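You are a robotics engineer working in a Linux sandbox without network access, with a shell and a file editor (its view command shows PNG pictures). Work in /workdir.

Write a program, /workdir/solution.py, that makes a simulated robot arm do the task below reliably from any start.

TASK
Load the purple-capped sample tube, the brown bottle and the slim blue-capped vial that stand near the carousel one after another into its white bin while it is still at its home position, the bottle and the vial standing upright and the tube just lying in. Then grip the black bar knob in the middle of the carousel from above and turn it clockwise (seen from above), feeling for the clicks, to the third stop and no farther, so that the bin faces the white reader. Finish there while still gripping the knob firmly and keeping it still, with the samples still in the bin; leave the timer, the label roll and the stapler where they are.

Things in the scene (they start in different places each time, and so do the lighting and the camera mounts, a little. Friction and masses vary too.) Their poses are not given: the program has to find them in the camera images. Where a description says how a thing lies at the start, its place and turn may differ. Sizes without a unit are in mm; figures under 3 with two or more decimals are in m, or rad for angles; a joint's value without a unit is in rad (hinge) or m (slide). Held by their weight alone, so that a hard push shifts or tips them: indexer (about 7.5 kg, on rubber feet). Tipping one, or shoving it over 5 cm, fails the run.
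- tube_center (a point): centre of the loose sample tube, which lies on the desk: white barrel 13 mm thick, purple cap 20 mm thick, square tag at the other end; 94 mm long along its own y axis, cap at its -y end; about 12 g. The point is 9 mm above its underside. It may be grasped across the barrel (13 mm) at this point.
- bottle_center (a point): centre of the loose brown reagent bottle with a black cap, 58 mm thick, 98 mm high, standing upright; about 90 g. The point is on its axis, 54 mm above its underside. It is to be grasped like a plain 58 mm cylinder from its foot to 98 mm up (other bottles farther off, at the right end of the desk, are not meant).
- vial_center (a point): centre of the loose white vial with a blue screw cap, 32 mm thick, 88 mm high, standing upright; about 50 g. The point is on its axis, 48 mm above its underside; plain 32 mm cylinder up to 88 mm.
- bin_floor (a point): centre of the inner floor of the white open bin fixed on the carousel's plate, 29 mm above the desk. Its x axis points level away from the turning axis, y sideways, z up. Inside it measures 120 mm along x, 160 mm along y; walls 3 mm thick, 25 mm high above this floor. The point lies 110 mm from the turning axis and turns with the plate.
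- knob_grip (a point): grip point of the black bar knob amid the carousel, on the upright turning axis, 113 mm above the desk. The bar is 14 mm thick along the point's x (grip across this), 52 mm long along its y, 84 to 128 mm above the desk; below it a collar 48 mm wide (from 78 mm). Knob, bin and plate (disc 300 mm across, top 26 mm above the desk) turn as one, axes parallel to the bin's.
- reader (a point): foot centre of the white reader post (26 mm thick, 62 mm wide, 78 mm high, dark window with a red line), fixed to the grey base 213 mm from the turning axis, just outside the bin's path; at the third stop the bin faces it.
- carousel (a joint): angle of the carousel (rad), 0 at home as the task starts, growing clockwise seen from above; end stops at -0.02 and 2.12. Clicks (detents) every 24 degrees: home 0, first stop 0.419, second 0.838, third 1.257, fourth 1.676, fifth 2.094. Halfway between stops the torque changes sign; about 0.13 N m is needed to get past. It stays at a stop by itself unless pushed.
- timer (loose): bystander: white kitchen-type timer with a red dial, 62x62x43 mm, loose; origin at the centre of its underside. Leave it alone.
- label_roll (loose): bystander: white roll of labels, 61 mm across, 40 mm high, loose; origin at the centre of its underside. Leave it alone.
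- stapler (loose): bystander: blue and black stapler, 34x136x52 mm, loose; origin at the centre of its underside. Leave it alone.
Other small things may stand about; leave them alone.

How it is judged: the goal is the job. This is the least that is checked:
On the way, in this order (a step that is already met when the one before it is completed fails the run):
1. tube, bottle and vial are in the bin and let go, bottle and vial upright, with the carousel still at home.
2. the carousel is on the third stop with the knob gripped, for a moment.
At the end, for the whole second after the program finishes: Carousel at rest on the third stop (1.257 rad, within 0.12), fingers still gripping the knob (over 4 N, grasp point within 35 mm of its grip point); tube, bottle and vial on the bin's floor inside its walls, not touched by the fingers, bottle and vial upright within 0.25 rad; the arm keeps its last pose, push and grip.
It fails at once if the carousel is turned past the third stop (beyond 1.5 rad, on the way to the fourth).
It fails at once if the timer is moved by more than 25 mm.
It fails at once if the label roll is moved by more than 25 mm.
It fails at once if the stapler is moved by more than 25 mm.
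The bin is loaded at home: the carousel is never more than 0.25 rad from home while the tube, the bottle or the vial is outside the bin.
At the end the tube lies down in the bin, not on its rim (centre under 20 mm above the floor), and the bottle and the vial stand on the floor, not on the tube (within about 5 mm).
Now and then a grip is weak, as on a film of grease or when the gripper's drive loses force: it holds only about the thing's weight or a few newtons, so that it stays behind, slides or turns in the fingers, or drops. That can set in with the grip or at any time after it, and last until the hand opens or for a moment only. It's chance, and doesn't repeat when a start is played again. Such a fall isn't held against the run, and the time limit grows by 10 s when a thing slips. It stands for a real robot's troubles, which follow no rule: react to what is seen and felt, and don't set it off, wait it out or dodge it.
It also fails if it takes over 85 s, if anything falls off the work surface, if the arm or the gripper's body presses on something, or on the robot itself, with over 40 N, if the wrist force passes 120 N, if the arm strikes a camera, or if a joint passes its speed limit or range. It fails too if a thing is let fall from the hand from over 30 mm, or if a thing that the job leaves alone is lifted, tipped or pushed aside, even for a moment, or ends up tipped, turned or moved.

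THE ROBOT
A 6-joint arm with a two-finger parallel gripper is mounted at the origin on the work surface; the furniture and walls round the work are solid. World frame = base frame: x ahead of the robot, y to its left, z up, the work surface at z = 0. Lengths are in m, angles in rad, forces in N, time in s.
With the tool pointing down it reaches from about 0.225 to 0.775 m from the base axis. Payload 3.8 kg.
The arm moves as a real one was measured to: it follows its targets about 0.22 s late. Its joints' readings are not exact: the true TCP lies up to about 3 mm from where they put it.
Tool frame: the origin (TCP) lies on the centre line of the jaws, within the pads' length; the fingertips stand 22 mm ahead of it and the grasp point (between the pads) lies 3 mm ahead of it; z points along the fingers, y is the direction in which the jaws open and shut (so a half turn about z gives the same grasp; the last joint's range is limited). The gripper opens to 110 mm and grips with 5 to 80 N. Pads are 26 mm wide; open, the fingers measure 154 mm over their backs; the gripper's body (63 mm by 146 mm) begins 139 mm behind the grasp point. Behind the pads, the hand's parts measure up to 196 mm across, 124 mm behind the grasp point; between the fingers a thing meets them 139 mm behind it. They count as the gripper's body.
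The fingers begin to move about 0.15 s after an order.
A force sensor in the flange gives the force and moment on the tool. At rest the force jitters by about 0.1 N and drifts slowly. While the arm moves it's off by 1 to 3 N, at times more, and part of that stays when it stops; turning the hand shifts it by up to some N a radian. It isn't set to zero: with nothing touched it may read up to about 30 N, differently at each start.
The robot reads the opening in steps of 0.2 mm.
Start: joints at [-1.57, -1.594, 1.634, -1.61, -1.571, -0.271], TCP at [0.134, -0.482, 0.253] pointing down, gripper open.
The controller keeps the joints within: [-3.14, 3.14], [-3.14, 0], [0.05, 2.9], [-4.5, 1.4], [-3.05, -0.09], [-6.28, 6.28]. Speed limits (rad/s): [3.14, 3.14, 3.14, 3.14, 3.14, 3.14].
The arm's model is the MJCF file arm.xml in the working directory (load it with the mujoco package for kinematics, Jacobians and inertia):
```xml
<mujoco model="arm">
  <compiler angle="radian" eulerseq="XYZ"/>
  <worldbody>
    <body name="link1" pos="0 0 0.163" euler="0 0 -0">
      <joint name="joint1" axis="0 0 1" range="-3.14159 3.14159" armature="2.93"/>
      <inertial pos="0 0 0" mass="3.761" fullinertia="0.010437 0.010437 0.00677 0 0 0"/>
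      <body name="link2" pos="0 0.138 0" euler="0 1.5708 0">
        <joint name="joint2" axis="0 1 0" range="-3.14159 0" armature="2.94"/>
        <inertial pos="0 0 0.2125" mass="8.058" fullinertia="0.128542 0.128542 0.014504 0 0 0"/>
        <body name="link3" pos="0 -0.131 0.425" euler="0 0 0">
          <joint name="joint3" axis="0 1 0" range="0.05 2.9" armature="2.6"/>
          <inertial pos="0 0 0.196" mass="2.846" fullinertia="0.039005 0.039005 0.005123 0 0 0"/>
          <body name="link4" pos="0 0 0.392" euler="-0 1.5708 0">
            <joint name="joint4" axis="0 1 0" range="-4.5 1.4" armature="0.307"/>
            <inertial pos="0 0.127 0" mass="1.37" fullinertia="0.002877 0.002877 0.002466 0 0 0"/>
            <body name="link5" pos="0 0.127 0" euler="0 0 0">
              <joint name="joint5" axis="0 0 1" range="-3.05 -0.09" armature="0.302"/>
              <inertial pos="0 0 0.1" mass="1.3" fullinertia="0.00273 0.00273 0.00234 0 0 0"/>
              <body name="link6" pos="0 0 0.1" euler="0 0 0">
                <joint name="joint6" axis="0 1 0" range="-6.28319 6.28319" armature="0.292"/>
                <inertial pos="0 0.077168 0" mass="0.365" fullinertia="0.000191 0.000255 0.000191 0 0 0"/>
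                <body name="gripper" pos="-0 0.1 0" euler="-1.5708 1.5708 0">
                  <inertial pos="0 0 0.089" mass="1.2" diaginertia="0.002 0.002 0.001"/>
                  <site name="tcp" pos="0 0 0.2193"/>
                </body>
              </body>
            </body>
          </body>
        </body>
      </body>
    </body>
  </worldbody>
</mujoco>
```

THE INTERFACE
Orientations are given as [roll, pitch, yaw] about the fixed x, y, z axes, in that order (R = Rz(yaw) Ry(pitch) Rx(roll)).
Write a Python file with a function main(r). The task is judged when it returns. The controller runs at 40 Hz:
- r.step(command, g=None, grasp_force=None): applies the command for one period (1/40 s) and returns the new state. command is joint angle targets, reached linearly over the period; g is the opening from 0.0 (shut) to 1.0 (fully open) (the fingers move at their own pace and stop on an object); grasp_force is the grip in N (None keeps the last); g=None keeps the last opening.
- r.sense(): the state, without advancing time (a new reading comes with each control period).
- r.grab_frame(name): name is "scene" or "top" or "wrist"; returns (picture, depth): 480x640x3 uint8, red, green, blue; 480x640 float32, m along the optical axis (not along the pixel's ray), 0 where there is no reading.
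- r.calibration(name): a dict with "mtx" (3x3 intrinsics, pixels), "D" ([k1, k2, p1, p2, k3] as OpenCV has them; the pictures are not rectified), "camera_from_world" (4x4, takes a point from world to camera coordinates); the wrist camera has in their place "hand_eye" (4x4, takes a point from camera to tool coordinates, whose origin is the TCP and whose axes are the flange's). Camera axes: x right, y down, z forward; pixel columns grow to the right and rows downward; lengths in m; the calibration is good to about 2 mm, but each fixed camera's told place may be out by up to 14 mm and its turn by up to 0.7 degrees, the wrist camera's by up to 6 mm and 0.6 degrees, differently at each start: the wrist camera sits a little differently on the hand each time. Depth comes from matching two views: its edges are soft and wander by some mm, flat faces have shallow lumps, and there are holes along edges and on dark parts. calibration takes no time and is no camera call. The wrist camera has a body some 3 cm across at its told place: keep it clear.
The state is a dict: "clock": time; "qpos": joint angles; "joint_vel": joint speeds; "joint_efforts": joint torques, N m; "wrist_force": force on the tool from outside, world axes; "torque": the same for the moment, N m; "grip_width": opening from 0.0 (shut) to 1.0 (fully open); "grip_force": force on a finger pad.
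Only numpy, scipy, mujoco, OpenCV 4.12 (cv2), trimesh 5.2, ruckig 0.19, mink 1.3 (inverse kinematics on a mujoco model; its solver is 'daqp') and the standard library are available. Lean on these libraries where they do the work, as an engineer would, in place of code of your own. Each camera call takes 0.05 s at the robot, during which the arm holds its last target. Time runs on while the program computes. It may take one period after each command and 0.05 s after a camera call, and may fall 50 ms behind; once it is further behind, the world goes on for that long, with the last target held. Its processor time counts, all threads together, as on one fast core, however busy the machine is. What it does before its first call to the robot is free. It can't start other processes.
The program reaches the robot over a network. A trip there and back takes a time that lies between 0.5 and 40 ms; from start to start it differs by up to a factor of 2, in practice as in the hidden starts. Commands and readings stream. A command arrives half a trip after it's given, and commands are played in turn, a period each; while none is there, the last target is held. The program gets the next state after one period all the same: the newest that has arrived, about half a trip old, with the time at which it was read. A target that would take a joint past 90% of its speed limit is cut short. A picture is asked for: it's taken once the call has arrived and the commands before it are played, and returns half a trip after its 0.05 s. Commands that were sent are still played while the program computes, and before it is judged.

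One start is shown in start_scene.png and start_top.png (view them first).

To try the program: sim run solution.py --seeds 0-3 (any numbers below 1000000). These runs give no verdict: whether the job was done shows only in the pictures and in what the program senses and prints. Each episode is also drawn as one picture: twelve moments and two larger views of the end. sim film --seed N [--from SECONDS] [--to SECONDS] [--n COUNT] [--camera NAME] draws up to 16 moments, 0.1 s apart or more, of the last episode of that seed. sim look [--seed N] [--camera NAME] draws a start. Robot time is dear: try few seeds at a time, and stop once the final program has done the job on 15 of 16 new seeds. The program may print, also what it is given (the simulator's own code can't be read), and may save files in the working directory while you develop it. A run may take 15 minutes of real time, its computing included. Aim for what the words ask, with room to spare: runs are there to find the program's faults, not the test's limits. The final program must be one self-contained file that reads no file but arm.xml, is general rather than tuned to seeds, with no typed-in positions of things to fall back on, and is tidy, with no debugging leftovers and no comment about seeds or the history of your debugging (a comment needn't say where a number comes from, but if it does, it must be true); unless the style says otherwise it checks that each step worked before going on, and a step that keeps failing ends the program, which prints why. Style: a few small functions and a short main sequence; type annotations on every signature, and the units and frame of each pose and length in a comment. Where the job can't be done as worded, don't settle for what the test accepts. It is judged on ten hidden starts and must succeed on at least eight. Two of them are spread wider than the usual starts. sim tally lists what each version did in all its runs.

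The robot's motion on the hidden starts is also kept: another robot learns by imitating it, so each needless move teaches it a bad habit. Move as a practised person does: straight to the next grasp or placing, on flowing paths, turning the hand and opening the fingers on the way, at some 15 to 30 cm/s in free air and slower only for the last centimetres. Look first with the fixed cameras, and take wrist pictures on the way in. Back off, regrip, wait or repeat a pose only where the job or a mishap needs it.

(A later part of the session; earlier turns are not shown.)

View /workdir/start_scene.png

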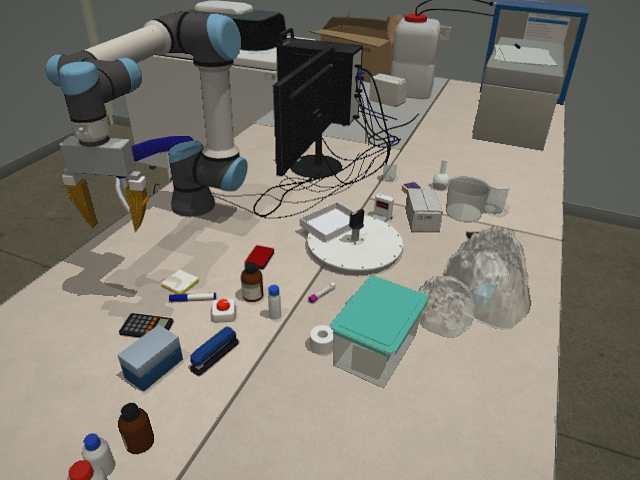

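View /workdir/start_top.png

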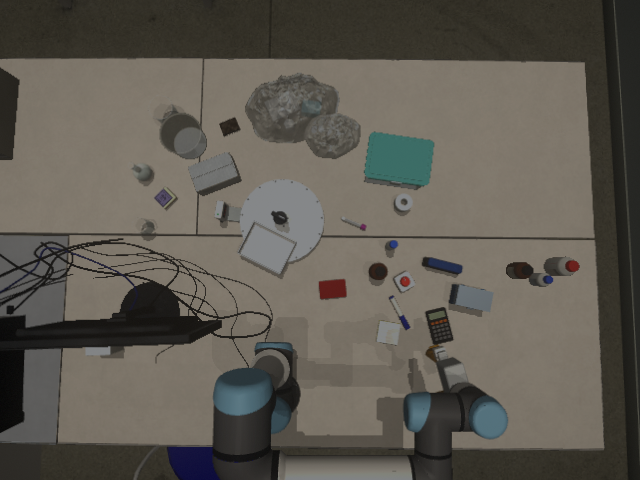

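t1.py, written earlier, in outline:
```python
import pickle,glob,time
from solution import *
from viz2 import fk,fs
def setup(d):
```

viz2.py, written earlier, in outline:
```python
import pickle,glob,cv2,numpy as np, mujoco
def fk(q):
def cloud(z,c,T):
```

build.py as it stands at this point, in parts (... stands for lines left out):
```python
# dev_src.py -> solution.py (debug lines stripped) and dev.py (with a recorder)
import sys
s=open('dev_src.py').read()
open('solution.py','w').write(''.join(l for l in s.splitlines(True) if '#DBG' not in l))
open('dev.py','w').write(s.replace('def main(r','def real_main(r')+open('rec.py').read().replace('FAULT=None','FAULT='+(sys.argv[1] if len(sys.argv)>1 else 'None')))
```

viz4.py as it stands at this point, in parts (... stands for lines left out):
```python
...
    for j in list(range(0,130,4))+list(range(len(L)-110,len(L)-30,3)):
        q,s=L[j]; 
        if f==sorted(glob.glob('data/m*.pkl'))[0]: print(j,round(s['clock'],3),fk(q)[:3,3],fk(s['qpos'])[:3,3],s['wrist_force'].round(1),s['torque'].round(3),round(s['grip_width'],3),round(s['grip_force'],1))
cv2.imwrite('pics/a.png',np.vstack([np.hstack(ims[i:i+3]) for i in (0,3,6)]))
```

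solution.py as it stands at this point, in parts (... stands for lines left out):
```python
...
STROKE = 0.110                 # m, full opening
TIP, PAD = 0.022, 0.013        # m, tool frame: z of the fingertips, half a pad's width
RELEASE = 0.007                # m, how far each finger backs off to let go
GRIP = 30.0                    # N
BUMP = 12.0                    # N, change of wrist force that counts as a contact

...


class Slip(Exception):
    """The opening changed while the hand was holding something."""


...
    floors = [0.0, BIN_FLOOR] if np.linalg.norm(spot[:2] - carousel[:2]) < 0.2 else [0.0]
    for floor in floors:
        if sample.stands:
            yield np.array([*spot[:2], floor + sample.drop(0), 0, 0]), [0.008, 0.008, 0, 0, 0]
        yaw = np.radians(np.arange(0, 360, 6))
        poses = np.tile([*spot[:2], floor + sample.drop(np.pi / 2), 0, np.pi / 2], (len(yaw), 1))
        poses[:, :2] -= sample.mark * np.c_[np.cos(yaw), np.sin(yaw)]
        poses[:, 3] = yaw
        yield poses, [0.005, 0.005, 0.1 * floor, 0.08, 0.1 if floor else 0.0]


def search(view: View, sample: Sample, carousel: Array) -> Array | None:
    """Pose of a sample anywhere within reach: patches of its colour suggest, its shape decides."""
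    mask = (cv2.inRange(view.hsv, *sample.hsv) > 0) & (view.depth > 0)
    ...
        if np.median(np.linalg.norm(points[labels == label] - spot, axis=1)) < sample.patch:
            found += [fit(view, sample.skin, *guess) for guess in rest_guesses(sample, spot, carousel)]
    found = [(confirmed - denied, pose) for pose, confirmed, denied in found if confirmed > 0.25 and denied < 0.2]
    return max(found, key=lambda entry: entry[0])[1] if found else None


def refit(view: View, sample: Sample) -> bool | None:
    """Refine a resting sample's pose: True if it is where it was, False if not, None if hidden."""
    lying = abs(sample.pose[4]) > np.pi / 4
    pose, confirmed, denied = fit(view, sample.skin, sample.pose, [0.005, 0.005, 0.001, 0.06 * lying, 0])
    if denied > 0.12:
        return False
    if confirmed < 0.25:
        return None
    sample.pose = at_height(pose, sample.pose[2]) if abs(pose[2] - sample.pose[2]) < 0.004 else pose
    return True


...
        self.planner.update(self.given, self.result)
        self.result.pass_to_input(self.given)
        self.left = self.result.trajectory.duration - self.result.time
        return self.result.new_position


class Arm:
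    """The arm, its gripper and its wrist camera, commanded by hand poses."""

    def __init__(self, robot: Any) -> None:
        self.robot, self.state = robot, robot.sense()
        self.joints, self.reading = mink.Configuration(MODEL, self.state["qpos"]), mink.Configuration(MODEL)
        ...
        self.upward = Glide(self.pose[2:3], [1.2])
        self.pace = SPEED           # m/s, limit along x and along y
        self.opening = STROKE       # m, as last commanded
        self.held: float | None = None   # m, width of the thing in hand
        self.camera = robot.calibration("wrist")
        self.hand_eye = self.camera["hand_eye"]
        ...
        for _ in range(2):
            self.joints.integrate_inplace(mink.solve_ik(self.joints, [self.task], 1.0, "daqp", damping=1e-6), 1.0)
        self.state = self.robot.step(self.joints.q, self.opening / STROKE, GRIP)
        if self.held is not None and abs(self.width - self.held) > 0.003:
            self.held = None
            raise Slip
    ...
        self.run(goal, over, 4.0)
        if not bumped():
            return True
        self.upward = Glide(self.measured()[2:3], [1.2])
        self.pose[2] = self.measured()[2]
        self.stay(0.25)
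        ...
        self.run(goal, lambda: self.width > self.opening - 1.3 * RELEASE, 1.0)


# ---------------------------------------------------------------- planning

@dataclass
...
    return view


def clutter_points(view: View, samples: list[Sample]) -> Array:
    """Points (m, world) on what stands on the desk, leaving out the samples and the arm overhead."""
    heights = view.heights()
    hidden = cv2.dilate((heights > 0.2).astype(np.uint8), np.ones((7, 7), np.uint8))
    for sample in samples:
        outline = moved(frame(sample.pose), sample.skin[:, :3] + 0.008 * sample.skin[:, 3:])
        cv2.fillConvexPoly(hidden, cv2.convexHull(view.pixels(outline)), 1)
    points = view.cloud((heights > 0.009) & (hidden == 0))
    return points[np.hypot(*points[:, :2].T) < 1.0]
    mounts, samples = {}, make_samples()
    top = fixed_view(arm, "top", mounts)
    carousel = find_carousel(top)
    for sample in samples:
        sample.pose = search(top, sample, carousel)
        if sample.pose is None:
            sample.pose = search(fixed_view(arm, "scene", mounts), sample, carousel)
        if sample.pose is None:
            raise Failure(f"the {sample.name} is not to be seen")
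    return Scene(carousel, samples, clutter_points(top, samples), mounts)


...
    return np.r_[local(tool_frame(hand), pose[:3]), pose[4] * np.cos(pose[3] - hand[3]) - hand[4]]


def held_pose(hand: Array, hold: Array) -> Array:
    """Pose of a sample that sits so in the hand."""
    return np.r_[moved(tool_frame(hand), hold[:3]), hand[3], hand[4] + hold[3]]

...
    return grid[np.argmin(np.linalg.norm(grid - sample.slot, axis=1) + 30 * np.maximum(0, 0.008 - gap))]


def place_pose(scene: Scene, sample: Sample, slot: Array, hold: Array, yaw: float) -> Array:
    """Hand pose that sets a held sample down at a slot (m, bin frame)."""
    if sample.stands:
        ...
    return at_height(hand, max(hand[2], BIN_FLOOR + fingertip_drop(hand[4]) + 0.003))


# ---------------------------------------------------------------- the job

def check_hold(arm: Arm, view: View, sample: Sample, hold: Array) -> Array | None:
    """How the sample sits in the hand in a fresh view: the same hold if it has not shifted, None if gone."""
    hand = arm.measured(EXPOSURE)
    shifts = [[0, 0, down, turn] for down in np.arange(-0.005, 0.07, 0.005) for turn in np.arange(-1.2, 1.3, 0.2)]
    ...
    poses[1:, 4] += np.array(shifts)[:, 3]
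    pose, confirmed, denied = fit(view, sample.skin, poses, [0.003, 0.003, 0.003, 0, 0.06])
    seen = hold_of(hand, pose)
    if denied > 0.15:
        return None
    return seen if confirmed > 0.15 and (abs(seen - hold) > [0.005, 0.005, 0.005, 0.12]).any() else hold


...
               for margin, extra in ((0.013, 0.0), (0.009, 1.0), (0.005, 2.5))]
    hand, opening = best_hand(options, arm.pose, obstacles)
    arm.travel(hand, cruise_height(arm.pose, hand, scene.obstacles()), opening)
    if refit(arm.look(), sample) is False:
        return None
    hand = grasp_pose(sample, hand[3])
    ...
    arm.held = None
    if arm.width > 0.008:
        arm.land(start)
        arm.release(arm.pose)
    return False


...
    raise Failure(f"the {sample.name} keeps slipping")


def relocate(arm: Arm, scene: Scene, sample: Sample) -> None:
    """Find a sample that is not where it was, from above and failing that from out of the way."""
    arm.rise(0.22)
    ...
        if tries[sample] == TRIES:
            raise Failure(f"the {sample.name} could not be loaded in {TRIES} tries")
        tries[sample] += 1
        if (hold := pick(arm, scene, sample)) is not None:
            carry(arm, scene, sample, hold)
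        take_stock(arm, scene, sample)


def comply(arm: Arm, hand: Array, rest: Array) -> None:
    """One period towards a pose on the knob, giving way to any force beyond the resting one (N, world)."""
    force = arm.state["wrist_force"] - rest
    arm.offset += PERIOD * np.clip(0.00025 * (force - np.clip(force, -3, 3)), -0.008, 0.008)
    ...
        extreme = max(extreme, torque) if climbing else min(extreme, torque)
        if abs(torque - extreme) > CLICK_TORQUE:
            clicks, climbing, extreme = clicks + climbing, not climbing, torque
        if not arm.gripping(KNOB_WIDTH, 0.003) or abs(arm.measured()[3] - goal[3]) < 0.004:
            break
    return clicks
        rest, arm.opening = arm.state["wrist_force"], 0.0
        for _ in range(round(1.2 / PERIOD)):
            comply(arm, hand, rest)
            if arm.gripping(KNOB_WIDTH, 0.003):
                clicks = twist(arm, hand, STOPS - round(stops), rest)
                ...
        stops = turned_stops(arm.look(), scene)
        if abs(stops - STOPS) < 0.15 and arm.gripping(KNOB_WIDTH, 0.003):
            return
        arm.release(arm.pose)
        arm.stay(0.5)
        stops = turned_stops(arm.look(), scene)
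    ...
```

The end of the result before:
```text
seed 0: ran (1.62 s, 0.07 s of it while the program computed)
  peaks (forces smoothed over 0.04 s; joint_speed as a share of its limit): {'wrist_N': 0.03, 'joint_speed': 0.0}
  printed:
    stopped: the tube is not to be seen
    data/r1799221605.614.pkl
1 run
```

```bash
cd /workdir; cat > t3.py <<'E'
from t1 import *
import solution as so
S=make_samples()
d=pickle.load(open(fs[0],'rb')); H,(v,sc)=setup(d); car=find_carousel(v)
for s in S: print(search(v,s,car))
s=S[0]; mask=(cv2.inRange(v.hsv,*s.hsv)>0); p=v.cloud(mask); print(len(p),s.patch,s.slot); spot=np.median(p,0); print(spot)
for g in rest_guesses(s,spot,car): print(fit(v,s.skin,*g))
E
python t3.py
```

```text
top shift [-11.733  -1.338] scene shift [-5.84   2.345] cam [-4.422  3.447  2.932]
None
[ 0.429 -0.334  0.054  0.     0.   ]
[ 0.483 -0.404  0.048  0.     0.   ]
27 0.015 (-0.03, 0.0)
[ 0.677 -0.31   0.012]
(array([ 0.644, -0.293,  0.009,  5.798,  1.571]), np.float32(0.18667822), np.float32(0.1274125))
```

```bash
cd /workdir; python - <<'E'
s=open('dev_src.py').read()
s=s.replace("[0.008, 0.008, 0, 0, 0]","[0.008, 0.008, 0.002, 0, 0]").replace("[0.005, 0.005, 0.1 * floor, 0.08,","[0.005, 0.005, 0.003, 0.08,")
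s=s.replace('''    return max(found, key=lambda entry: entry[0])[1] if found else None
''','''    return seated(sample, max(found, key=lambda entry: entry[0])[1], 0.009) if found else None
''')
s=s.replace('''def search(''','''def seated(sample: Sample, pose: Array, play: float) -> Array:
    """The pose put flat on the desk or on the bin's floor, if it is within some play (m) of that."""
    flat = np.r_[pose[:4], nearest_turn(0.0, pose[4], np.pi / 2)]
    for floor in (0.0, BIN_FLOOR):
        if abs(pose[2] - floor - sample.drop(flat[4])) < play and abs(pose[4] - flat[4]) < 0.12:
            return at_height(flat, floor + sample.drop(flat[4]))
    return pose


def search(''')
s=s.replace("    sample.pose = at_height(pose, sample.pose[2]) if abs(pose[2] - sample.pose[2]) < 0.004 else pose\n","    sample.pose = seated(sample, pose, 0.005)\n").replace("[0.005, 0.005, 0.001, 0.06 * lying, 0]","[0.005, 0.005, 0.002, 0.06 * lying, 0]")
open('dev_src.py','w').write(s)
E
python build.py; python t3.py; sim run dev.py --seeds 0
```

```text
top shift [-11.733  -1.338] scene shift [-5.84   2.345] cam [-4.422  3.447  2.932]
[ 0.642 -0.293  0.009  5.831  1.571]
[ 0.429 -0.334  0.054  0.     0.   ]
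[ 0.483 -0.404  0.048  0.     0.   ]
27 0.015 (-0.03, 0.0)
[ 0.677 -0.31   0.012]
(array([ 0.643, -0.293,  0.005,  5.832,  1.571]), np.float32(0.3641461), np.float32(0.0065835747))
seed 0: stopped at 14.24 s: the force at the wrist passed 120 N (14.24 s, 0.17 s of it while the program computed)
  peaks (forces smoothed over 0.04 s; joint_speed as a share of its limit): {'wrist_N': 121.91, 'joint_speed': 0.22}
  printed:
      tube [ 0.644 -0.293  0.009  5.831  1.571]
      bottle [ 0.43  -0.334  0.054  0.     0.   ]
      vial [ 0.484 -0.405  0.048  0.     0.   ]
    0.1 tube
      hand [ 0.644 -0.293  0.025  2.689 -0.   ] open 0.039 gap 0.077
      refit tube [ 2.7  5.9 -0.1  7.4  0. ] 0.59 0.00
      grip 0.0098 29.4
      hand [0.484 0.088 0.054 4.087 0.   ] open 0.027 gap -0.002
      hold [ 0.1 -0.4  1.   6.5] 0.42 0.00
      carousel [-4.9  3.5  0.   7.   0. ] 0.30 0.08
      hold [ 0.1 -0.2  0.6 -2.9] 0.41 0.00
      refit tube [ 0.7 -0.   1.5 -0.6  0. ] 0.70 0.00
    9.2 bottle
      hand [ 0.43  -0.334  0.057  4.356  0.   ] open 0.084 gap 0.018
      refit bottle [0.8 2.  1.8 0.  0. ] 0.57 0.00
      grip 0.0555 30.0
      hand [0.46  0.153 0.086 4.356 0.   ] open 0.072 gap 0.011
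      hold [-1.6  0.1 43.2 15.9] 0.53 0.00
    the bottle slipped as it was lifted
      bump [ 6.63746395e-04 -8.60998269e-04  5.92897069e-02 -1.45381543e-05
     -4.31202278e-04]
seed 0 drawn, picture: /workdir/pics/film_14_0.png
1 run
```

```bash
cd /workdir; sim film --seed 0 --from 11.5 --to 14.3 --n 16
```

View /workdir/pics/film_14_0.png

```text
picture: /workdir/pics/part_0_0.png
```

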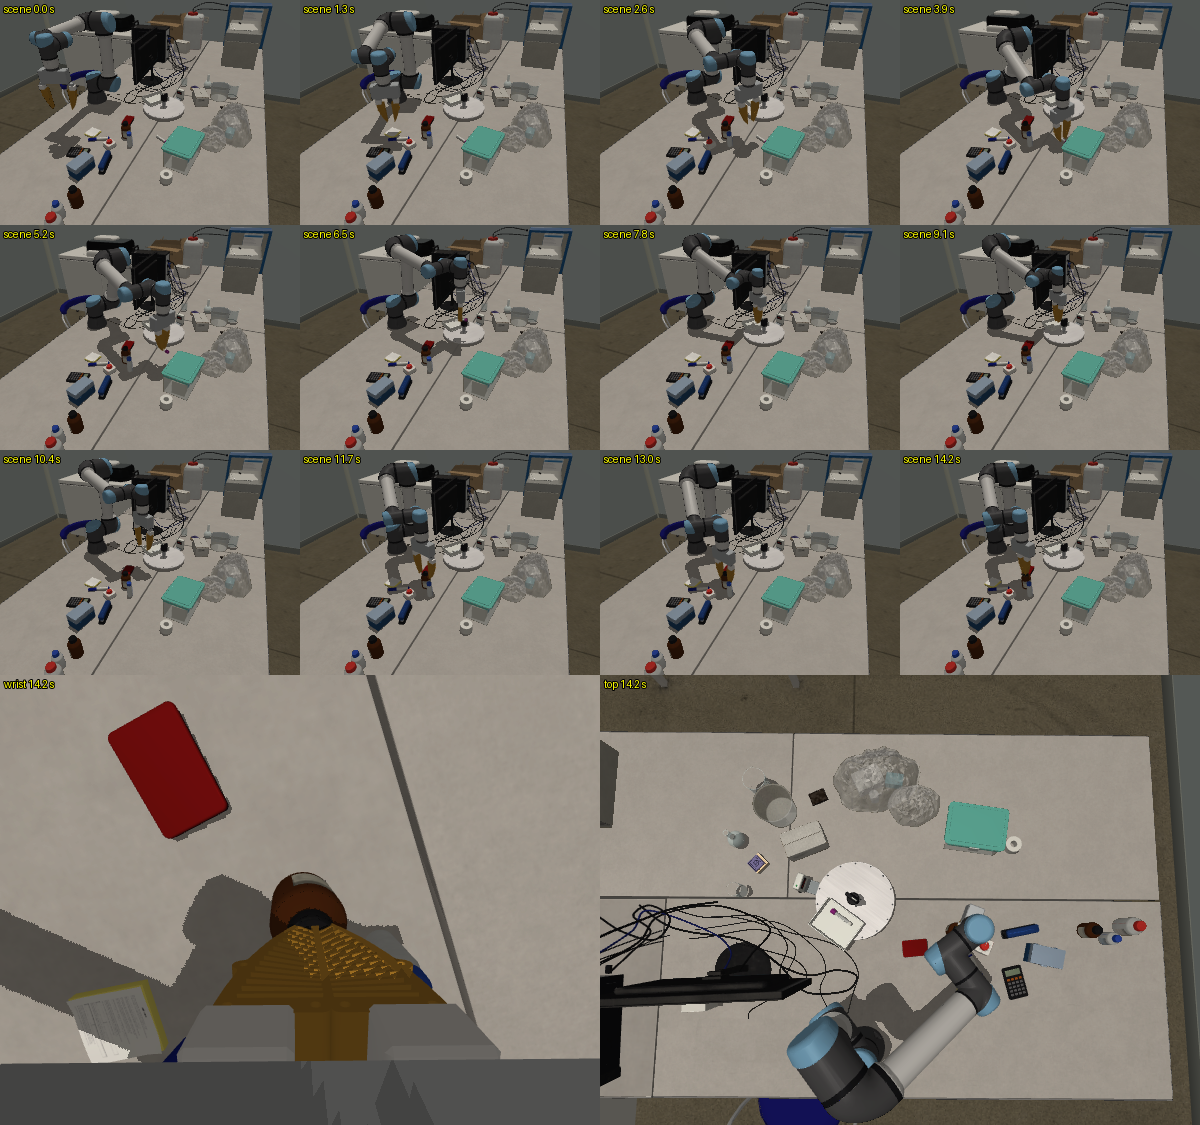

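```bash
cd /workdir; python - <<'E'
s=open('dev_src.py').read()
def rep(a,b):
    global s
    assert s.count(a)==1,(s.count(a),a)
    s=s.replace(a,b)
def between(a,b,new):
    global s
    i=s.index(a); j=s.index(b,i); s=s[:i]+new+s[j:]
rep('"""The opening changed while the hand was holding something."""','"""The thing in hand has left the fingers."""')
rep("GRIP = 30.0 ","SQUEEZE = 0.010                # m, the opening asked for is this much less than a thing's width\nGRIP = 30.0 ")
rep('''        return self.result.new_position
''','''        return self.result.new_position

    def rest(self) -> Array:
        """Where it would come to rest if it braked now."""
        speed = np.array(self.given.current_velocity)
        return self.given.current_position + speed * (abs(speed) / (2 * np.array(self.given.max_acceleration)) + 0.06)
''')
rep("self.held: float | None = None   # m, width of the thing in hand","self.holding = False")
between("        if self.held is not None and","    def run(",'''        if self.holding and self.width < self.opening + 0.002:
            self.holding, self.opening = False, self.opening + SQUEEZE + 2 * RELEASE
            raise Slip

''')
between("    def stay(","    def rise(",'''    def stay(self, time: float) -> None:
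        """Brake, and stay put for a time (s)."""
        self.run(np.insert(self.across.rest(), 2, self.upward.rest()), lambda: False, time)

''')
between("        self.upward = Glide(self.measured()","# ---------------------------------------------------------------- planning",'''        self.upward = Glide(self.measured()[2:3] + 0.001, [1.2])   # take back the lead of the commands at once
        self.stay(0.3)
        return False

    def gripping(self, width: float) -> bool:
        """Whether the fingers press firmly on something of about a width (m); the pads give a little."""
        return self.state["grip_force"] > 0.7 * GRIP and -0.006 < self.width - width < 0.002

    def release(self, goal: Array, width: float) -> None:
        """Open the fingers clear of a thing of some width (m), keeping a pose."""
        self.holding, self.opening = False, width + 2 * RELEASE
        self.run(goal, lambda: self.width > width + 0.5 * RELEASE, 1.0)


''')
rep("def clutter_points(view: View, samples: list[Sample])","def clutter_points(view: View, carousel: Array, samples: list[Sample])")
rep("leaving out the samples and the arm overhead","but for the turntable, the samples and the arm overhead")
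rep('''    for sample in samples:
        outline = moved(frame(sample.pose), sample.skin[:, :3] + 0.008 * sample.skin[:, 3:])
''','''    for pose, surface in [(carousel, TURNTABLE), *((sample.pose, sample.skin) for sample in samples)]:
        outline = moved(frame(pose), surface[:, :3] + 0.008 * surface[:, 3:])
''')
rep("clutter_points(top, samples)","clutter_points(top, carousel, samples)")
between("def place_pose(","# ---------------------------------------------------------------- the job",'''def slot_pose(scene: Scene, sample: Sample, slot: Array) -> Array:
    """Pose of a sample at rest at a slot (m, bin frame); the tube lies along the bin's long side."""
    tilt = 0.0 if sample.stands else np.pi / 2
    return np.r_[moved(scene.bin_frame(), np.r_[slot, sample.drop(tilt)]), scene.carousel[3] + np.pi / 2, tilt]


def place_pose(sample: Sample, hold: Array, rest: Array, yaw: float) -> Array:
    """Hand pose, near a yaw (rad), that sets a held sample down at its pose of rest."""
    yaw = nearest_turn(rest[3], yaw, np.pi) if rest[4] else yaw
    tilt = np.copysign(rest[4], hold[3])
    hand = np.array([0, 0, 0, yaw, np.clip(tilt - hold[3], -0.95, 0.95) * sample.stands])
    centre = held_pose(hand, hold)
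    floor = rest[2] - sample.drop(tilt)
    height = sample.drop(tilt if abs(centre[4] - tilt) < 0.7 else centre[4])   # the floor rights a small tilt
    hand[:3] = np.r_[rest[:2], floor + height + 0.0005] - centre[:3]
    return at_height(hand, max(hand[2], floor + fingertip_drop(hand[4]) + 0.003))


''')
between("    if refit(arm.look(), sample) is False:","def relocate(",'''    there = refit(arm.look(), sample)
    if there is None:
        arm.run(at_height(hand, arm.upward.rest()[0]), lambda: False, 0.3)
        there = refit(arm.look(), sample)
    if there is False:
        return None
    hand = grasp_pose(sample, hand[3])
    if not arm.land(hand):
        if arm.pose[2] > hand[2] + 0.008:
            return None
        hand = arm.pose
    arm.opening = sample.width - SQUEEZE
    arm.run(hand, lambda: arm.gripping(sample.width), 1.0)
    print(f"  grip {arm.width:.4f} {arm.state['grip_force']:.1f}")  #DBG
    if not arm.gripping(sample.width):
        print(f"no firm grip on the {sample.name}")
        arm.release(hand, sample.width)
        return None
    arm.holding = True
    return hold_of(hand, sample.pose) * [1, 0, 1, 1]


def set_down(arm: Arm, sample: Sample, hold: Array, rest: Array, yaw: float) -> None:
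    """Lower a held sample to a pose of rest, the hand near a yaw (rad), and let go."""
    hand = place_pose(sample, hold, rest, yaw)
    arm.release(hand if arm.land(hand) else arm.pose, sample.width)
    sample.pose = np.r_[rest[:3], hand[3], np.copysign(rest[4], hold[3])]


def carry(arm: Arm, scene: Scene, sample: Sample, hold: Array) -> None:
    """Take a gripped sample to the bin; if it shifts as it is lifted, put it back to be gripped afresh."""
    slot, obstacles = free_slot(scene, sample), scene.obstacles(but=sample)
    options = [(place_pose(sample, hold, slot_pose(scene, sample, slot), yaw), sample.width + 2 * RELEASE, 0.0)
               for yaw in arm.pose[3] + np.arange(-np.pi, np.pi - 0.01, np.pi / 12 if sample.stands else np.pi)]
    hand, _ = best_hand(options, arm.pose, obstacles)
    hang = max(pose[2] - sample.points(held_pose(pose, hold))[:, 2].min() for pose in (arm.pose, hand))
    cruise = cruise_height(arm.pose, hand, obstacles, hang)
    arm.rise(cruise)
    if check_hold(arm, arm.look(), sample, hold) is not hold:
        print(f"the {sample.name} shifted as it was lifted")
        arm.stay(0.5)
        set_down(arm, sample, check_hold(arm, arm.look(), sample, hold), sample.pose, arm.pose[3])
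        return
    arm.travel(hand, cruise)
    view = arm.look()
    check_carousel(view, scene)
    set_down(arm, sample, check_hold(arm, view, sample, hold), slot_pose(scene, sample, slot), hand[3])


''')
rep('''hold: Array) -> Array | None:
    """How the sample sits in the hand in a fresh view: the same hold if it has not shifted, None if gone."""''','''hold: Array) -> Array:
    """How the sample sits in the hand in a fresh view; the very same hold if it has not shifted."""''')
rep('''    if denied > 0.15:
        return None
    return seen''','''    return seen''')
rep('''        if (hold := pick(arm, scene, sample)) is not None:
            carry(arm, scene, sample, hold)
''','''        try:
            if (hold := pick(arm, scene, sample)) is not None:
                carry(arm, scene, sample, hold)
        except Slip:
            print(f"the {sample.name} slipped from the fingers")
            arm.stay(0.4)
''')
s=s.replace("arm.gripping(KNOB_WIDTH, 0.003)","arm.gripping(KNOB_WIDTH)").replace("arm.release(arm.pose)\n        arm.stay","arm.release(arm.pose, KNOB_WIDTH)\n        arm.stay")
open('dev_src.py','w').write(s)
E
python build.py; sim run dev.py --seeds 0
```

```text
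seed 0: ran (36.86 s, 0.27 s of it while the program computed)
  peaks (forces smoothed over 0.04 s; joint_speed as a share of its limit): {'wrist_N': 10.42, 'joint_speed': 0.47}
  printed:
      tube [ 0.644 -0.293  0.009  5.831  1.571]
      bottle [ 0.43  -0.334  0.054  0.     0.   ]
      vial [ 0.484 -0.405  0.048  0.     0.   ]
    0.1 tube
      hand [ 0.644 -0.293  0.025  2.689 -0.   ] open 0.039 gap 0.077
      refit tube [ 2.6  6.  -0.1  3.5  0. ] 0.59 0.00
      grip 0.0098 30.0
      hand [0.484 0.088 0.054 4.087 0.   ] open 0.027 gap 0.006
      hold [-0.2 -0.2  0.8  1.9] 0.41 0.00
      carousel [-6.   2.7  0.   2.1  0. ] 0.31 0.09
      hold [ 0.4 -0.4  0.7 -0.5] 0.42 0.00
      refit tube [ 0.6 -0.2  1.5 -3.5  0. ] 0.70 0.00
    9.3 bottle
      hand [ 0.43  -0.334  0.057  4.351  0.   ] open 0.084 gap 0.018
      refit bottle [0.5 2.1 1.7 0.  0. ] 0.56 0.00
      grip 0.0555 30.0
      hand [0.459 0.153 0.087 4.351 0.   ] open 0.072 gap 0.011
      hold [-1.2  0.5 -0.5 -7.4] 0.44 0.00
      carousel [ 1.2  0.7  0.  -5.6  0. ] 0.30 0.06
      hold [-0.9  0.1 -0.5 -1.4] 0.45 0.00
      refit tube [-0.3 -0.6  1.6 17.6  0. ] 0.40 0.00
      refit bottle [0.3 0.6 2.8 0.  0. ] 0.54 0.00
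    17.5 vial
      hand [ 0.484 -0.405  0.051  4.351  0.   ] open 0.058 gap 0.035
      refit vial [3.4 3.8 1.  0.  0. ] 0.65 0.01
      grip 0.0294 30.0
      hand [0.408 0.086 0.08  5.137 0.   ] open 0.046 gap 0.011
      hold [-1.3 -0.6 -0.1 39.2] 0.36 0.01
      carousel [ 0.4 -0.5  0.   1.5  0. ] 0.29 0.07
      hold [-1.4  0.9 -0.1 41.9] 0.35 0.02
      refit tube [1.9 1.1 2.1 2.1 0. ] 0.19 0.01
      refit bottle [ 1.5 -0.3  2.2  0.   0. ] 0.57 0.00
      refit vial [ 1.5  0.4  3.  -0.   0. ] 0.62 0.01
      carousel [  0.8  -1.    0.  -10.    0. ] 0.29 0.09
      tw 0.000 -0.043 [ 1.9 -1.1 -0.6] 0.0124 30.0
      tw 0.000 -0.047 [ 1.8 -0.5 -0.6] 0.0124 30.0
      tw 0.000 -0.060 [ 1.7 -0.4 -0.1] 0.0124 30.0
      tw 0.000 -0.061 [ 1.8 -0.8 -0.1] 0.0124 30.0
      tw 0.000 -0.060 [ 1.3 -0.9 -0.3] 0.0124 30.0
      tw 0.000 -0.057 [ 1.6 -0.6  0.1] 0.0124 30.0
      tw 0.000 -0.037 [ 1.7 -0.6  0.1] 0.0124 30.0
      tw 0.001 -0.016 [ 1.6 -0.8  0.1] 0.0124 30.0
      tw 0.002 -0.008 [ 1.7 -0.5  0.4] 0.0124 30.0
      tw 0.005 0.012 [ 1.4 -0.5 -0.1] 0.0124 30.0
      tw 0.008 0.037 [ 1.4 -1.   0.3] 0.0124 30.0
      tw 0.012 0.071 [ 1.5 -0.8  0. ] 0.0124 30.0
      tw 0.018 0.118 [ 1.7 -0.7  0.3] 0.0126 30.1
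      tw 0.026 0.184 [ 1.7 -1.1  0.5] 0.0126 30.1
      tw 0.034 0.260 [ 1.4 -1.4  0.4] 0.0126 30.2
      tw 0.045 0.342 [ 0.5 -1.4  0.8] 0.0127 30.3
      tw 0.056 0.424 [ 0.8 -1.3  0.3] 0.0127 30.5
      tw 0.069 0.507 [ 0.2 -1.2  0.4] 0.0129 30.6
      tw 0.082 0.588 [ 0.3 -0.7  0.9] 0.0129 30.8
      tw 0.096 0.635 [-0.1 -0.7  0.8] 0.0131 31.0
      tw 0.111 0.691 [-0.1 -0.4  1.4] 0.0133 31.2
      tw 0.126 0.729 [0.3 0.6 1.2] 0.0133 31.4
      tw 0.142 0.772 [ 0.1 -0.3  1.2] 0.0134 31.7
      tw 0.158 0.804 [-0.6  0.7  0.5] 0.0136 31.9
      tw 0.174 0.833 [-0.1  0.3  1.8] 0.0138 32.1
      tw 0.191 0.855 [-0.8  1.3  1.8] 0.0138 32.2
      tw 0.207 0.873 [-1.5  1.9  2.2] 0.0139 32.4
      tw 0.224 0.884 [-2.2  2.5  2.2] 0.0139 32.5
      tw 0.241 0.907 [-3.   3.5  2.3] 0.0141 32.7
      tw 0.258 0.924 [-2.9  3.5  1.9] 0.0141 32.9
      tw 0.275 0.934 [-3.   2.5  2.6] 0.0143 33.0
      tw 0.293 0.959 [-3.7  3.3  2.3] 0.0143 33.2
      tw 0.310 0.987 [-3.6  4.1  1.5] 0.0145 33.5
      tw 0.327 1.001 [-2.7  3.5  1.3] 0.0146 33.7
      tw 0.345 1.034 [-2.9  3.4  1.6] 0.0146 34.0
      tw 0.362 1.045 [-3.   3.4  1.5] 0.0148 34.2
      tw 0.379 1.037 [-2.6  4.1  1.5] 0.0150 34.2
      tw 0.397 1.067 [-1.9  4.8  2. ] 0.0150 34.5
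      tw 0.414 1.084 [-2.6  5.1  2.3] 0.0152 34.7
      tw 0.432 1.078 [-2.5  6.   1.7] 0.0153 34.7
      tw 0.449 1.093 [-2.1  6.3  1.9] 0.0153 34.9
      tw 0.467 1.121 [-1.9  5.4  1.6] 0.0155 35.2
      tw 0.484 1.105 [-1.7  5.9  1.4] 0.0155 35.0
      tw 0.501 1.109 [-1.4  6.1  1.1] 0.0155 35.2
      tw 0.519 1.116 [-1.8  6.8  1.4] 0.0157 35.3
      tw 0.536 1.137 [-2.   6.8  1.7] 0.0157 35.4
      tw 0.554 1.137 [-1.9  7.2  2.2] 0.0157 35.5
      tw 0.571 1.130 [-2.6  7.5  1.8] 0.0157 35.4
      tw 0.589 1.144 [-2.9  6.7  2.1] 0.0157 35.6
      tw 0.606 1.158 [-3.1  6.4  2.6] 0.0157 35.8
      tw 0.624 1.115 [-3.4  6.5  3.1] 0.0158 35.3
      tw 0.641 1.135 [-3.7  6.4  3.2] 0.0158 35.6
      tw 0.659 1.152 [-4.1  6.5  3.8] 0.0160 35.9
      clicks 0
      turned [  -1.9    0.7    0.  -579.3    0. ] 0.31 0.05
      turned [  -1.6    1.1    0.  -725.2    0. ] 0.34 0.04
      tw 0.002 -0.245 [-0.8  2.   1.1] 0.0126 30.0
      tw 0.001 -0.235 [-0.8  2.2  0.9] 0.0126 30.0
      tw 0.001 -0.238 [-0.8  2.1  1. ] 0.0126 30.0
      tw 0.001 -0.237 [-0.5  2.1  1. ] 0.0126 30.0
      tw 0.001 -0.240 [-0.4  1.8  0.7] 0.0126 30.0
      tw 0.001 -0.230 [-0.9  2.1  1.1] 0.0126 30.0
      tw 0.001 -0.224 [-0.5  2.   1. ] 0.0126 30.0
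      tw 0.001 -0.215 [-0.8  2.   0.7] 0.0126 30.0
      tw 0.003 -0.188 [-0.9  2.4  1.2] 0.0126 29.9
      tw 0.005 -0.171 [-0.8  1.8  0.9] 0.0126 29.9
      tw 0.008 -0.134 [-1.   2.3  1.3] 0.0126 29.9
      tw 0.012 -0.100 [-0.8  2.4  1.3] 0.0124 29.9
      tw 0.018 -0.055 [-0.7  2.4  0.7] 0.0124 29.9
      tw 0.026 -0.009 [-0.7  2.1  0.7] 0.0124 29.9
      tw 0.034 0.050 [-0.8  2.3  1. ] 0.0124 30.0
      tw 0.045 0.108 [-0.6  2.4  1. ] 0.0124 30.0
      tw 0.056 0.160 [-0.8  1.7  1.2] 0.0124 30.1
      tw 0.069 0.233 [-0.1  1.7  1.1] 0.0124 30.3
      tw 0.082 0.329 [-0.2  2.   0.7] 0.0126 30.4
      tw 0.096 0.451 [-0.7  2.6  1.4] 0.0126 30.7
      tw 0.111 0.568 [-0.3  2.7  1.1] 0.0127 30.9
      tw 0.126 0.658 [-0.3  2.8  1.1] 0.0127 31.1
      tw 0.142 0.710 [-0.5  2.7  2. ] 0.0129 31.3
      tw 0.158 0.767 [-0.4  2.6  1.9] 0.0129 31.5
      tw 0.174 0.800 [-0.4  2.9  1.2] 0.0131 31.7
      tw 0.190 0.836 [-0.4  2.8  1. ] 0.0133 31.9
      tw 0.207 0.879 [-0.4  3.1  0.5] 0.0133 32.1
      tw 0.224 0.905 [0.4 2.7 0.6] 0.0134 32.3
      tw 0.241 0.935 [0.2 3.3 0.5] 0.0136 32.5
      tw 0.258 0.967 [-0.   2.8  0.7] 0.0136 32.7
      tw 0.275 0.964 [0.  3.5 0.8] 0.0138 32.8
      tw 0.291 0.992 [-0.6  4.   1.6] 0.0139 33.1
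      tw 0.307 0.983 [-1.7  3.7  1.8] 0.0139 33.1
      tw 0.322 1.006 [-1.3  4.1  1.7] 0.0141 33.3
      tw 0.336 1.019 [-1.2  4.4  1.9] 0.0141 33.5
      tw 0.349 1.028 [-0.6  4.7  2. ] 0.0143 33.5
      tw 0.361 1.034 [-0.3  5.   1.9] 0.0143 33.6
      tw 0.371 1.020 [0.1 4.9 1.1] 0.0143 33.6
      tw 0.379 1.000 [0.3 5.2 1.4] 0.0141 33.4
      tw 0.386 0.973 [0.2 5.2 2.2] 0.0141 33.1
      tw 0.392 0.937 [0.3 5.3 1.6] 0.0141 32.8
      tw 0.397 0.893 [0.1 4.8 1.9] 0.0139 32.5
      tw 0.401 0.844 [0.2 4.9 1.5] 0.0139 32.1
      tw 0.404 0.798 [-0.1  5.3  1.5] 0.0138 31.8
      tw 0.407 0.746 [-0.1  5.3  1.5] 0.0136 31.4
      tw 0.409 0.679 [-0.2  5.   1.6] 0.0136 31.1
      tw 0.411 0.640 [0.1 4.7 1.5] 0.0134 30.8
      tw 0.412 0.608 [0.3 5.  0.9] 0.0134 30.7
      tw 0.414 0.601 [0.4 4.9 1.2] 0.0133 30.7
      tw 0.415 0.579 [0.3 4.7 1.8] 0.0131 30.7
      tw 0.415 0.553 [0.1 5.3 1.4] 0.0131 30.6
      clicks 1
      turned [-1.8000e+00  9.0000e-01  0.0000e+00 -1.1281e+03  0.0000e+00] 0.27 0.06
      turned [   -1.3     1.2     0.  -1179.8     0. ] 0.33 0.06
      tw -0.002 -0.139 [ 0.9  0.4 -1. ] 0.0126 30.0
      clicks 0
      turned [-1.3000e+00  7.0000e-01  0.0000e+00 -1.2102e+03  0.0000e+00] 0.27 0.05
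    done: the bin is loaded and faces the reader
    data/r1799222046.128.pkl
seed 0 drawn, picture: /workdir/pics/film_15_0.png
1 run
```

View /workdir/pics/film_15_0.png

```bash
cd /workdir; cat > plot.py <<'E'
import pickle,glob,sys,cv2,numpy as np
from viz2 import fk
f=sys.argv[1] if len(sys.argv)>1 and sys.argv[1]!='-' else sorted(glob.glob('data/r*.pkl'))[-1]
d=pickle.load(open(f,'rb')); L=d['log']
t=np.array([s['clock'] for _,_,s in L]); T=np.array([fk(s['qpos']) for _,_,s in L]); P=T[:,:3,3]
t0,t1=(float(sys.argv[2]),float(sys.argv[3])) if len(sys.argv)>3 else (t[0],t[-1])
v=np.linalg.norm(np.gradient(P,t,axis=0),axis=1); yaw=np.unwrap(np.arctan2(T[:,0,1],-T[:,1,1]))
rows=[('z',[P[:,2]]),('speed',[v]),('yaw',[yaw]),('width',[np.array([s['grip_width'] for _,_,s in L])*110,np.array([g for _,g,s in L])*110]),('gripF',[np.array([s['grip_force'] for _,_,s in L])]),('F',list(np.array([s['wrist_force']-L[0][2]['wrist_force'] for _,_,s in L]).T)),('Tz',[np.array([s['torque'][2] for _,_,s in L])])]
W,Hh=1800,170; im=np.full((Hh*len(rows)+20,W+70,3),255,np.uint8); k=(t>=t0)&(t<=t1)
X=lambda a:(60+(a-t0)/(t1-t0)*W)
for s in range(int(t0)+1,int(t1)+1): cv2.line(im,(int(X(s)),0),(int(X(s)),Hh*len(rows)),(230,230,230)); cv2.putText(im,str(s),(int(X(s))-5,Hh*len(rows)+15),0,.4,(0,0,0))
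for n,i,s,_ in d['pics']: cv2.line(im,(int(X(s['clock']-.05)),0),(int(X(s['clock']-.05)),2*Hh),(0,200,255))
for i,(n,ys) in enumerate(rows):
    lo,hi=min(y[k].min() for y in ys),max(y[k].max() for y in ys)+1e-6
    cv2.putText(im,f'{hi:.2f}',(0,i*Hh+15),0,.4,(0,0,0)); cv2.putText(im,f'{lo:.2f}',(0,i*Hh+Hh-5),0,.4,(0,0,0)); cv2.putText(im,n,(0,i*Hh+80),0,.5,(0,0,0))
    for y,c in zip(ys,[(200,0,0),(0,150,0),(0,0,200)]): cv2.polylines(im,[np.c_[X(t[k]),i*Hh+Hh-8-(y[k]-lo)/(hi-lo)*(Hh-16)].astype(np.int32)],False,c,1,cv2.LINE_AA)
cv2.imwrite('pics/a.png',im)
E
python plot.py
```

View /workdir/pics/a.png

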